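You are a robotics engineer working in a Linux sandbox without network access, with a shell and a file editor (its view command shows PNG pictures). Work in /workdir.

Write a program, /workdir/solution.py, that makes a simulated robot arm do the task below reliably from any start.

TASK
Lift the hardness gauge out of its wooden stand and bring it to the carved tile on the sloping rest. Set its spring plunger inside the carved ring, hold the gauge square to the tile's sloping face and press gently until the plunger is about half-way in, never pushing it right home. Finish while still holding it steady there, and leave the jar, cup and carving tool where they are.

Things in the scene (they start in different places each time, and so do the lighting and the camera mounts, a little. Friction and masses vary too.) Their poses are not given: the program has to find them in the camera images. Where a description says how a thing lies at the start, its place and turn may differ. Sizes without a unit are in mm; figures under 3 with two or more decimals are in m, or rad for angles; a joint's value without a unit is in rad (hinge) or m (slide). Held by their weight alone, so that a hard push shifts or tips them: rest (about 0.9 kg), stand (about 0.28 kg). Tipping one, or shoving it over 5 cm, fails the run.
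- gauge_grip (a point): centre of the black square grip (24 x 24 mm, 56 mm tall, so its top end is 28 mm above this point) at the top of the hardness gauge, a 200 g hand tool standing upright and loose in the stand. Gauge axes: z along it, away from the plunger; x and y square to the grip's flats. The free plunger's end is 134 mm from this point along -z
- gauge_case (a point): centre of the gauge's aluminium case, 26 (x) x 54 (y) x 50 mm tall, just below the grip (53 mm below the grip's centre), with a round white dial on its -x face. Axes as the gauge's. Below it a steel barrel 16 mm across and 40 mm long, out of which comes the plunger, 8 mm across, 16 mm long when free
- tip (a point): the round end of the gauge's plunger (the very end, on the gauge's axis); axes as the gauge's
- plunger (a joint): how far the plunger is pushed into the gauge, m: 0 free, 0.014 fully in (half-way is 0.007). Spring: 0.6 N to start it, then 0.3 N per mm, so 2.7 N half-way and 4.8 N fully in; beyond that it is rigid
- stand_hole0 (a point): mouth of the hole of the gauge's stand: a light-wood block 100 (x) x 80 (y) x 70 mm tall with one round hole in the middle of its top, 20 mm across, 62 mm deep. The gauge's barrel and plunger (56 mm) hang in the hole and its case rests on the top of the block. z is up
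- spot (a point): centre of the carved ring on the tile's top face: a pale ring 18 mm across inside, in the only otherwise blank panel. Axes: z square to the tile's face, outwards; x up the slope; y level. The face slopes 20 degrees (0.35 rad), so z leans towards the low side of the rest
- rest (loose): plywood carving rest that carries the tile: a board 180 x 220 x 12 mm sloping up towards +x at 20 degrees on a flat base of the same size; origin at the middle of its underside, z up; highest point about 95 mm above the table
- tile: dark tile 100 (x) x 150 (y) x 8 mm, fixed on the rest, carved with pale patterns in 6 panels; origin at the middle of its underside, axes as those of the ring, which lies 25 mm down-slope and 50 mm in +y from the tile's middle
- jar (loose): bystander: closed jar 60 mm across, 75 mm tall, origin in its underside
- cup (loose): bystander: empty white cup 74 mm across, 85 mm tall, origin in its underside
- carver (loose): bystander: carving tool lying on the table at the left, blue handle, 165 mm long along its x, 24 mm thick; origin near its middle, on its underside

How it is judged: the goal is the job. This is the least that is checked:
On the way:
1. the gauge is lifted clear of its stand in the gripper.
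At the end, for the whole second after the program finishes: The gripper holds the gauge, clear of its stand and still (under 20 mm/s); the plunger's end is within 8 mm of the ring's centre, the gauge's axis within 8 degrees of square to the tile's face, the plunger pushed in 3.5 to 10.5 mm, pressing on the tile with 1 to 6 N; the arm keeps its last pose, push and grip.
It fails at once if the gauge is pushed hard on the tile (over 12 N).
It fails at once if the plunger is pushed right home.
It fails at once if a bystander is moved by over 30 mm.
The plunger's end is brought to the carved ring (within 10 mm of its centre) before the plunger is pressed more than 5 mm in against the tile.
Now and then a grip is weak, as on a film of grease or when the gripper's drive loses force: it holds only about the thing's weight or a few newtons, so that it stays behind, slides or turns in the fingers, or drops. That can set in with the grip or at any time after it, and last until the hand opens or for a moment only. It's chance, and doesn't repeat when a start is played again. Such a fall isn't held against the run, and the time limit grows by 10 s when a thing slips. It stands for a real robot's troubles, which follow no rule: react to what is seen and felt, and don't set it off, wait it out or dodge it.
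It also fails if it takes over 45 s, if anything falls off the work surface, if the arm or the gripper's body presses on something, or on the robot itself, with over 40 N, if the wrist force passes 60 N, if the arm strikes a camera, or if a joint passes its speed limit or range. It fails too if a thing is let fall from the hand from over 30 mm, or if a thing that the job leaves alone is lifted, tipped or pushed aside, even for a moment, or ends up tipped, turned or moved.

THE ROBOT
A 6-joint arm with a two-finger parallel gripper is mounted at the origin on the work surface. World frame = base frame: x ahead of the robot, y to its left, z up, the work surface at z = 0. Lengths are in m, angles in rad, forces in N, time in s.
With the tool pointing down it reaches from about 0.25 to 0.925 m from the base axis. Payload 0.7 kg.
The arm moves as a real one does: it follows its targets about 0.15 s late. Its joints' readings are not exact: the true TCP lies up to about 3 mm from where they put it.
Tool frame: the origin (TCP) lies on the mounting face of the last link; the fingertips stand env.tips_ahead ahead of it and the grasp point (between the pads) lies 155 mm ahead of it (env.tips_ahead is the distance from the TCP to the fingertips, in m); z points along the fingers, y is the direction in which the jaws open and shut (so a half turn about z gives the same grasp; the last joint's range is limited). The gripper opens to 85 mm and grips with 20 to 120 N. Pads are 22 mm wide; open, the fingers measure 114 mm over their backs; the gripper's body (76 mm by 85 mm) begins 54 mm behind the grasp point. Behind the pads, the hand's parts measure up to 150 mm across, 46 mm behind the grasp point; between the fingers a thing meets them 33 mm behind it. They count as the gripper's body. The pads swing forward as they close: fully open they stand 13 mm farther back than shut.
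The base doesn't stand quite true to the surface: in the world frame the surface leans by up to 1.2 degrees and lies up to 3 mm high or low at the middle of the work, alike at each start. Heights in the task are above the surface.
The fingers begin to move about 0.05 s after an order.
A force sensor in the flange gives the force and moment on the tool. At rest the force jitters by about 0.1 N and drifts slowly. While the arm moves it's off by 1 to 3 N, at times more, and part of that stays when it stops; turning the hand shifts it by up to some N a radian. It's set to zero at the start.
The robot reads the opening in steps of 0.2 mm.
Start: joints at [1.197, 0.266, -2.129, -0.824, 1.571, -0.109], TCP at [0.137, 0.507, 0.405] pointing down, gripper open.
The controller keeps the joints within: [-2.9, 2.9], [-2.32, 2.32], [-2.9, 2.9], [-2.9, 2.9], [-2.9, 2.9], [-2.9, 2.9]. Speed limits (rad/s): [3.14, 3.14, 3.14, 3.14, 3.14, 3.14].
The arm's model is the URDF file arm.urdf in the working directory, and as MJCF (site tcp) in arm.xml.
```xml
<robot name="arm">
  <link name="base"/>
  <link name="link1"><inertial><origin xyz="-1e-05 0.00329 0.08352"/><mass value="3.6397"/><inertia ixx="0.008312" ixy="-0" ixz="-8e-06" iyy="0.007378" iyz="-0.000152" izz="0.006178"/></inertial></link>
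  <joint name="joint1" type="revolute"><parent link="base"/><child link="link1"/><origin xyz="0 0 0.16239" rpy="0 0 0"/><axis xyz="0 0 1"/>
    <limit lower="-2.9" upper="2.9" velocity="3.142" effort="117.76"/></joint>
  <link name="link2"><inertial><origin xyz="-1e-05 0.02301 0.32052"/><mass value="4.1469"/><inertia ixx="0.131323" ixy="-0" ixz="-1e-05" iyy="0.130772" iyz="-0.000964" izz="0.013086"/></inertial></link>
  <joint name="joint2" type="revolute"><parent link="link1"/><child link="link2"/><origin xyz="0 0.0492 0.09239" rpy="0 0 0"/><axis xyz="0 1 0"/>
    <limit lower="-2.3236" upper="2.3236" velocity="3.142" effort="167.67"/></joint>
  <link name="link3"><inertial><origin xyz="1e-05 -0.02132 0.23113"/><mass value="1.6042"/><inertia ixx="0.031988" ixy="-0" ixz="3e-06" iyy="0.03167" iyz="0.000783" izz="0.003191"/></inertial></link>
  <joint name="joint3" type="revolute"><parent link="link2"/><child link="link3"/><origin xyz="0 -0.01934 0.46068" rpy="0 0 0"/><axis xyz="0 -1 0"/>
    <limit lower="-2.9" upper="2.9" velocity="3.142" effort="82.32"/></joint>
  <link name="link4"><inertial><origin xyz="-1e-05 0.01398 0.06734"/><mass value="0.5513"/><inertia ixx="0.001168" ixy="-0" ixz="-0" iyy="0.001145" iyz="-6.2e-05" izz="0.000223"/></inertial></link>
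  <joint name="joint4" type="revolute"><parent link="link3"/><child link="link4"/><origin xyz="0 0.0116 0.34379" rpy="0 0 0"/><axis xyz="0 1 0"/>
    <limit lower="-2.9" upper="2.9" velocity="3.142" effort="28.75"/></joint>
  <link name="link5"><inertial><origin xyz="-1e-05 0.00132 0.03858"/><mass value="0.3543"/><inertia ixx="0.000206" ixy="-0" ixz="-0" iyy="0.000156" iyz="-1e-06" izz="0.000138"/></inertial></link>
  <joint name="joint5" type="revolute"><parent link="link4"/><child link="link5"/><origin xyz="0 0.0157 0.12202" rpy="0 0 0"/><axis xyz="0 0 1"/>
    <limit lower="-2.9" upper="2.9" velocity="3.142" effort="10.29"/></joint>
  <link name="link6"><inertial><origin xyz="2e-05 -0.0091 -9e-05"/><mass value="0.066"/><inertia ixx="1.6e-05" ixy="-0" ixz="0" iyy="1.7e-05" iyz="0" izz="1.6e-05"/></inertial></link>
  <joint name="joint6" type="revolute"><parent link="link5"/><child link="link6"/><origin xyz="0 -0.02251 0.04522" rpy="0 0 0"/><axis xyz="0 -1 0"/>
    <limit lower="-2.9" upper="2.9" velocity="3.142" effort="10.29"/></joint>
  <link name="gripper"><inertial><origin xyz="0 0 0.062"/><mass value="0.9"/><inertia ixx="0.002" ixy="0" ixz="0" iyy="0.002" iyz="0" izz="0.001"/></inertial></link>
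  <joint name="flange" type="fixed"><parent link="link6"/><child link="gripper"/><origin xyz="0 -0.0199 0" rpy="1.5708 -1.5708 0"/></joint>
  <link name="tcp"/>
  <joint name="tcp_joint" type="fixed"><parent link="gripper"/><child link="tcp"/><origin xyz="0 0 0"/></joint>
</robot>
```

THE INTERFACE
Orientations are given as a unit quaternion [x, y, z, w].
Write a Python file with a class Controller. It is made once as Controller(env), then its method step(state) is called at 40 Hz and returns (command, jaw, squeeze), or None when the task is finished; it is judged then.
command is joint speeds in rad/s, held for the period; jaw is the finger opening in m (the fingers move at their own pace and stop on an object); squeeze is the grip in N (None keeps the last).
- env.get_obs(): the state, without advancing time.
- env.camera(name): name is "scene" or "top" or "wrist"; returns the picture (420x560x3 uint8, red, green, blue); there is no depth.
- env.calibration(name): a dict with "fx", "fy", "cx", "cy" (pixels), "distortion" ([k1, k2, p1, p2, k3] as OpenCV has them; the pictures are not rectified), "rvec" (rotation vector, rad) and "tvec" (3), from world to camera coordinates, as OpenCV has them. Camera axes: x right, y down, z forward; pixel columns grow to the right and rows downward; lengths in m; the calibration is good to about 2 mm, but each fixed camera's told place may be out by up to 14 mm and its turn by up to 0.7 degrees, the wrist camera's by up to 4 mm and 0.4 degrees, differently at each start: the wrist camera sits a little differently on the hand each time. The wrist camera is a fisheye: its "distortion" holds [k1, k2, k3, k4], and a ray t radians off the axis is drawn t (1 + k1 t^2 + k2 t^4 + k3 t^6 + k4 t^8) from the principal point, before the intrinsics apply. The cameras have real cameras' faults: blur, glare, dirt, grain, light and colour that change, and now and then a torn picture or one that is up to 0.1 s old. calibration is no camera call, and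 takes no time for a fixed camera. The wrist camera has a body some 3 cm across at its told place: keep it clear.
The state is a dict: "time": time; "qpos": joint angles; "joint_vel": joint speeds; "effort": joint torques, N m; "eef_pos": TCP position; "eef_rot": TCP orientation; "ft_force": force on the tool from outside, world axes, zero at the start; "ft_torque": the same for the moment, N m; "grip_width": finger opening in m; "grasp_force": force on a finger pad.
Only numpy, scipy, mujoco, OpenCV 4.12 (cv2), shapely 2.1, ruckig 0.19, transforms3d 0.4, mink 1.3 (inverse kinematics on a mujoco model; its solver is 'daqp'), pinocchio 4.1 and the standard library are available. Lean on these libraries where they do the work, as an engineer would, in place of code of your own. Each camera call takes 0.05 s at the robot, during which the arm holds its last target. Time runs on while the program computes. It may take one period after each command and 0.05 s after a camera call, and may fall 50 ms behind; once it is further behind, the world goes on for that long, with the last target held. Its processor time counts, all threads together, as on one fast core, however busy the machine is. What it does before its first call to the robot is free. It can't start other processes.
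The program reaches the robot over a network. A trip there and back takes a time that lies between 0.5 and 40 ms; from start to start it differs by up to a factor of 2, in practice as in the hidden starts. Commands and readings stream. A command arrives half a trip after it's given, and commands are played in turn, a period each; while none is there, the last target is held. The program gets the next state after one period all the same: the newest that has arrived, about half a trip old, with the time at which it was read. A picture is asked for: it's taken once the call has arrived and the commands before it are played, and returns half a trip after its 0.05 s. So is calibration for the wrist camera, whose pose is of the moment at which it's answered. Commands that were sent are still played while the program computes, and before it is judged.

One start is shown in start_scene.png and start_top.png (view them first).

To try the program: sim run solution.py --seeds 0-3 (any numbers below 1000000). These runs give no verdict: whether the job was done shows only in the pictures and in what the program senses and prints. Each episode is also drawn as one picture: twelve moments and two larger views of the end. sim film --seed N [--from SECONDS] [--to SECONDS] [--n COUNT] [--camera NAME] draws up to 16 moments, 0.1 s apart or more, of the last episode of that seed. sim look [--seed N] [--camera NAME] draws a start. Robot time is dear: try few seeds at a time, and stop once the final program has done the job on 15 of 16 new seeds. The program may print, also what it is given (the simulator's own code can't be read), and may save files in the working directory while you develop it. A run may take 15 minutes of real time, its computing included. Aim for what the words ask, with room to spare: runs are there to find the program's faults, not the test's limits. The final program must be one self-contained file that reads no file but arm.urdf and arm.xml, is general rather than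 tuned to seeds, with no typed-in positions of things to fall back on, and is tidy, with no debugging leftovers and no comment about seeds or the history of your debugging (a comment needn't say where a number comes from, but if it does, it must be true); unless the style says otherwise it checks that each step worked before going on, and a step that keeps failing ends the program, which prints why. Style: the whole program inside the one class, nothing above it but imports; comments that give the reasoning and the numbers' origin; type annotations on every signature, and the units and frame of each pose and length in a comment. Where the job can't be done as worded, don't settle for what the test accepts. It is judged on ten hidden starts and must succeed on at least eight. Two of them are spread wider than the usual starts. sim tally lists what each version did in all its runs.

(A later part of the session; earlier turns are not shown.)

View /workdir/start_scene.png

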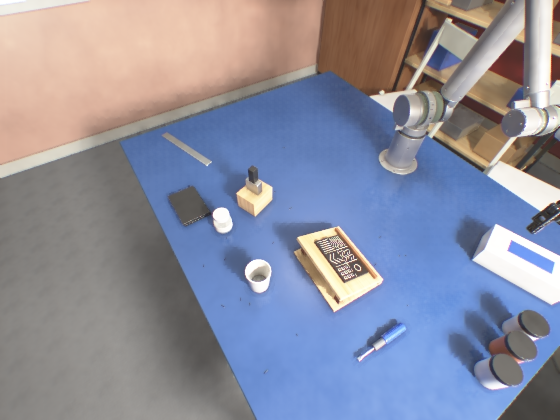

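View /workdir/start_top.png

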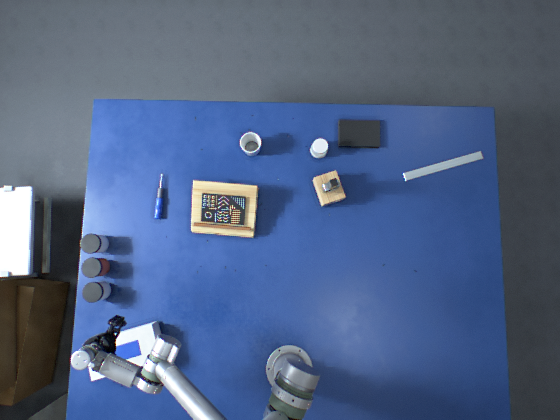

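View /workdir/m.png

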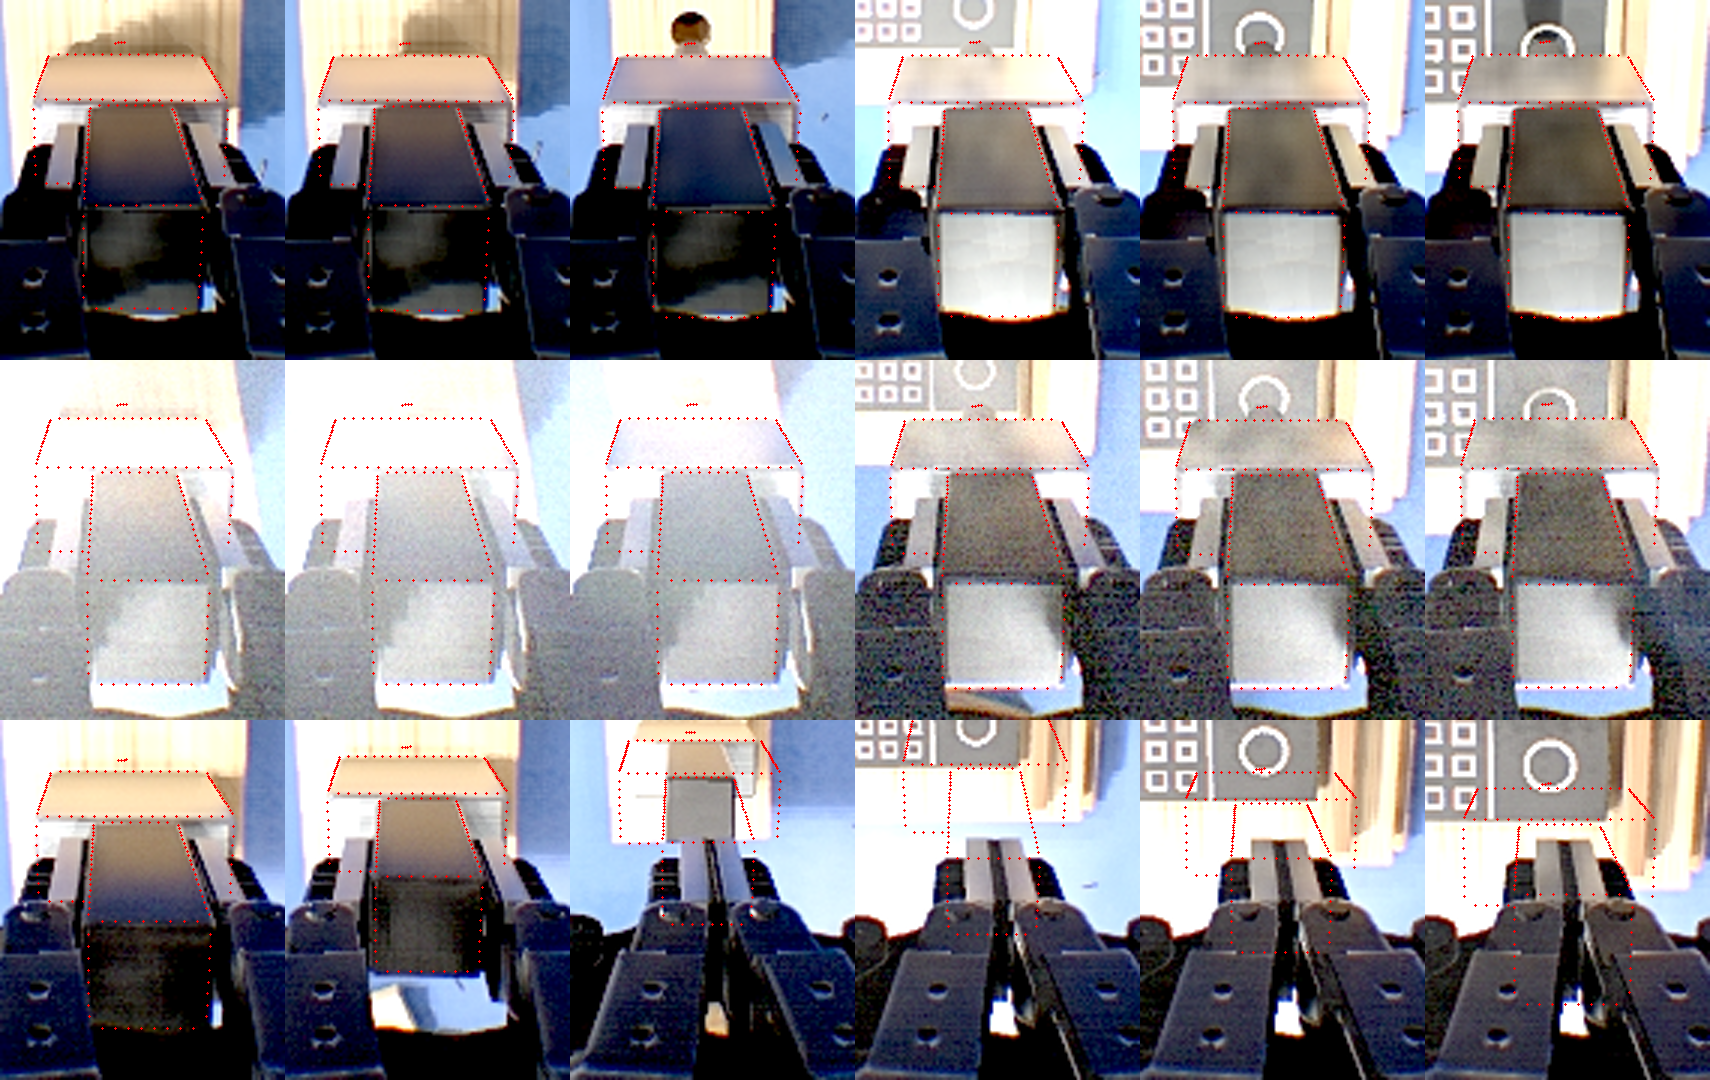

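```bash
cd /workdir; cat > dev/wrap.py <<'E'


Base = Controller
class Controller(Base):
    def __init__(self, env):
        self.shots=[]; self.log=[]; self.tag=''; self.fixed=[]
        np.set_printoptions(precision=4,suppress=True,linewidth=170)
        super().__init__(env)
    def survey(self,p):
        self.fixed=[(a.astype(np.uint8),b) for a,b in p]; r=super().survey(p); self.id=f"{r[0][0][0]*1000:.0f}_{r[0][0][1]*1000:.0f}_{r[1][0][1]*1000:.0f}"; print('id',self.id); return r
    def look(self):
        import sys
        tag=sys._getframe(1).f_code.co_name
        v=yield from super().look()
        self.shots.append([tag,'wrist',v.colour.astype(np.uint8),v.tool,self.state,dict(self.belief),self.held]); return v
    def refine(self,s,k,r):
        super().refine(s,k,r); self.shots[-1][5]=dict(self.belief)
        if min(x.agreement for x in s)<.7 or len(k)==5: print(f"  {self.state['time']:.1f}",self.shots[-1][0],np.round([x.agreement for x in s],2))
    def track(self,v):
        super().track(v); self.shots[-1][6]=self.held
        print(f"  {self.state['time']:.1f} tip",(self.apply(self.held,self.TIP)*1000).round(1),'swing',np.degrees(self.held[0,2]).round(1),'pad',round(self.state['grasp_force']))
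    def step(self,st):
        g=self.job; names=[]
        while g is not None and hasattr(g,'gi_code'): names.append(g.gi_code.co_name); g=g.gi_yieldfrom
        self.log.append((st,self.target,names[-1] if names else ''))
        r=super().step(st)
        if r is None:
            import pickle
            pickle.dump((self.shots,self.log,self.belief,self.told_mount,self.lens,self.fixed),open(f'/workdir/data/r_{self.id}.pkl','wb'))
        return r
E
cat solution.py dev/wrap.py > dev/logged.py; sim run dev/logged.py --seeds 10-17
```

```text
seed 10: stopped at 4.53 s: the arm or the gripper's body pressed on something with over 40 N (4.53 s, 0.3 s of it while the program computed)
  peaks (forces smoothed over 0.04 s; joint_speed as a share of its limit): {'wrist_N': 49.28, 'joint_speed': 0.75}
  printed:
    id 479_-280_126
seed 11: ran (24.04 s, 0.73 s of it while the program computed)
  peaks (forces smoothed over 0.04 s; joint_speed as a share of its limit): {'wrist_N': 5.05, 'joint_speed': 0.72}
  printed:
    id 493_-259_329
      8.4 measure_gauge [1.   0.64 0.5  1.  ]
      8.4 measure_gauge [1.   0.96 0.85 1.   0.98 1.  ]
      11.3 tip [ -2.6  -0.  291.5] swing 1.0 pad 80
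      12.8 tip [ -2.8  -0.  292.5] swing 0.8 pad 80
      15.7 tip [ -1.2  -0.  293. ] swing -0.3 pad 80
      18.0 tip [ -2.8  -0.  294. ] swing -0.0 pad 80
      22.7 tip [ -1.  -0. 295.] swing -0.8 pad 81
    Pressing with 2.70 N; by the camera 8.0 mm in, 1.9 mm from the ring's centre, 0.8 degrees from square.
seed 12: ran (23.89 s, 0.72 s of it while the program computed)
  peaks (forces smoothed over 0.04 s; joint_speed as a share of its limit): {'wrist_N': 6.33, 'joint_speed': 0.74}
  printed:
    id 591_112_-77
      8.4 measure_gauge [1.   0.68 0.57 1.  ]
      8.4 measure_gauge [1.   0.89 0.68 1.   0.95 0.88]
      11.3 tip [ -2.8  -0.  292.5] swing 0.8 pad 79
      12.9 tip [ -0.3  -0.  292. ] swing -0.5 pad 79
      15.5 tip [ -1.1  -0.  293. ] swing -0.3 pad 79
      17.7 tip [ -0.3  -0.  292. ] swing -0.5 pad 79
      22.5 tip [ -1.5  -0.  292.5] swing -0.0 pad 80
    Pressing with 2.63 N; by the camera 7.9 mm in, 1.7 mm from the ring's centre, 0.5 degrees from square.
seed 13: ran (26.03 s, 0.69 s of it while the program computed)
  peaks (forces smoothed over 0.04 s; joint_speed as a share of its limit): {'wrist_N': 7.61, 'joint_speed': 0.74}
  printed:
    id 521_308_-245
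      9.0 measure_gauge [1.   1.   0.85 0.81 0.96 0.94]
    The grip is weak; gripping again.
      13.0 tip [ -1.3  -0.  293. ] swing 0.3 pad 80
      14.5 tip [ -1.3  -0.  293. ] swing 0.3 pad 80
      18.1 tip [ -0.7  -0.  294. ] swing -0.3 pad 80
      20.3 tip [ -0.3  -0.  294. ] swing -0.5 pad 80
      24.7 tip [  0.8  -0.  293.5] swing -1.0 pad 80
    Pressing with 2.52 N; by the camera 8.0 mm in, 0.8 mm from the ring's centre, 0.4 degrees from square.
seed 14: ran (24.42 s, 0.75 s of it while the program computed)
  peaks (forces smoothed over 0.04 s; joint_speed as a share of its limit): {'wrist_N': 6.33, 'joint_speed': 0.74}
  printed:
    id 654_280_-105
      8.3 measure_gauge [0.85 1.   0.3  1.  ]
      8.3 measure_gauge [0.95 1.   0.3  1.   0.82 0.89]
      11.3 tip [ -2.2  -0.  290. ] swing 0.5 pad 79
      12.8 tip [ -2.1  -0.  291. ] swing 0.3 pad 79
      15.7 tip [ -2.4  -0.  292.5] swing 0.5 pad 79
      17.9 tip [ -2.3  -0.  293. ] swing -0.0 pad 79
      23.0 tip [ -0.6  -0.  295. ] swing -1.3 pad 79
    Pressing with 2.67 N; by the camera 9.6 mm in, 1.8 mm from the ring's centre, 1.3 degrees from square.
seed 15: ran (23.82 s, 0.79 s of it while the program computed)
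  peaks (forces smoothed over 0.04 s; joint_speed as a share of its limit): {'wrist_N': 4.88, 'joint_speed': 0.74}
  printed:
    id 486_-119_112
      9.0 measure_gauge [1.   0.57 0.42 1.  ]
      9.0 measure_gauge [1.   0.96 0.68 1.   0.96 0.96]
      11.9 tip [ -2.3  -0.  292.5] swing 0.8 pad 78
      13.4 tip [ -1.8  -0.  293. ] swing 0.0 pad 78
      15.9 tip [ -0.6  -0.  293.5] swing -0.5 pad 79
      18.2 tip [  0.   -0.  293.5] swing -0.8 pad 79
      22.4 tip [  0.   -0.  293.5] swing -0.8 pad 79
    Pressing with 2.46 N; by the camera 8.0 mm in, 0.2 mm from the ring's centre, 0.0 degrees from square.
seed 16: ran (32.83 s, 0.92 s of it while the program computed)
  peaks (forces smoothed over 0.04 s; joint_speed as a share of its limit): {'wrist_N': 8.8, 'joint_speed': 0.74}
  printed:
    id 430_196_-175
      15.4 measure_gauge [0.85 0.71 0.68 0.95]
      15.4 measure_gauge [0.9  0.96 0.68 1.   0.87 0.89]
    The grip is weak; gripping again.
      19.5 tip [ -1.8  -0.  291.5] swing 0.8 pad 79
      21.1 tip [ -0.7  -0.  291. ] swing 0.5 pad 79
      24.4 tip [ -1.2  -0.  291.5] swing 0.5 pad 79
      26.7 tip [ -0.5  -0.  291. ] swing -0.0 pad 79
      31.4 tip [ -0.9  -0.  292.5] swing -0.3 pad 79
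    Pressing with 2.73 N; by the camera 8.2 mm in, 1.1 mm from the ring's centre, 0.2 degrees from square.
seed 17: ran (23.94 s, 0.78 s of it while the program computed)
  peaks (forces smoothed over 0.04 s; joint_speed as a share of its limit): {'wrist_N': 5.36, 'joint_speed': 0.74}
  printed:
    id 507_-105_168
      9.1 measure_gauge [1.   1.   0.32 0.57]
      9.1 measure_gauge [1.   1.   0.8  0.67 0.93 0.98]
      12.1 tip [ -1.4  -0.  293. ] swing 0.5 pad 79
      13.6 tip [ -1.1  -0.  293. ] swing 0.3 pad 79
      15.8 tip [ -0.9  -0.  292. ] swing -0.3 pad 79
      18.1 tip [  0.4  -0.  293. ] swing -1.0 pad 79
      22.6 tip [  0.4  -0.  293. ] swing -1.0 pad 79
    Pressing with 2.48 N; by the camera 7.5 mm in, 0.7 mm from the ring's centre, 0.1 degrees from square.
seed 10 drawn, picture: /workdir/pics/film_15_10.png
seed 11 drawn, picture: /workdir/pics/film_15_11.png
seed 12 drawn, picture: /workdir/pics/film_15_12.png
seed 13 drawn, picture: /workdir/pics/film_15_13.png
seed 14 drawn, picture: /workdir/pics/film_15_14.png
seed 15 drawn, picture: /workdir/pics/film_15_15.png
seed 16 drawn, picture: /workdir/pics/film_15_16.png
seed 17 drawn, picture: /workdir/pics/film_15_17.png
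8 run
```

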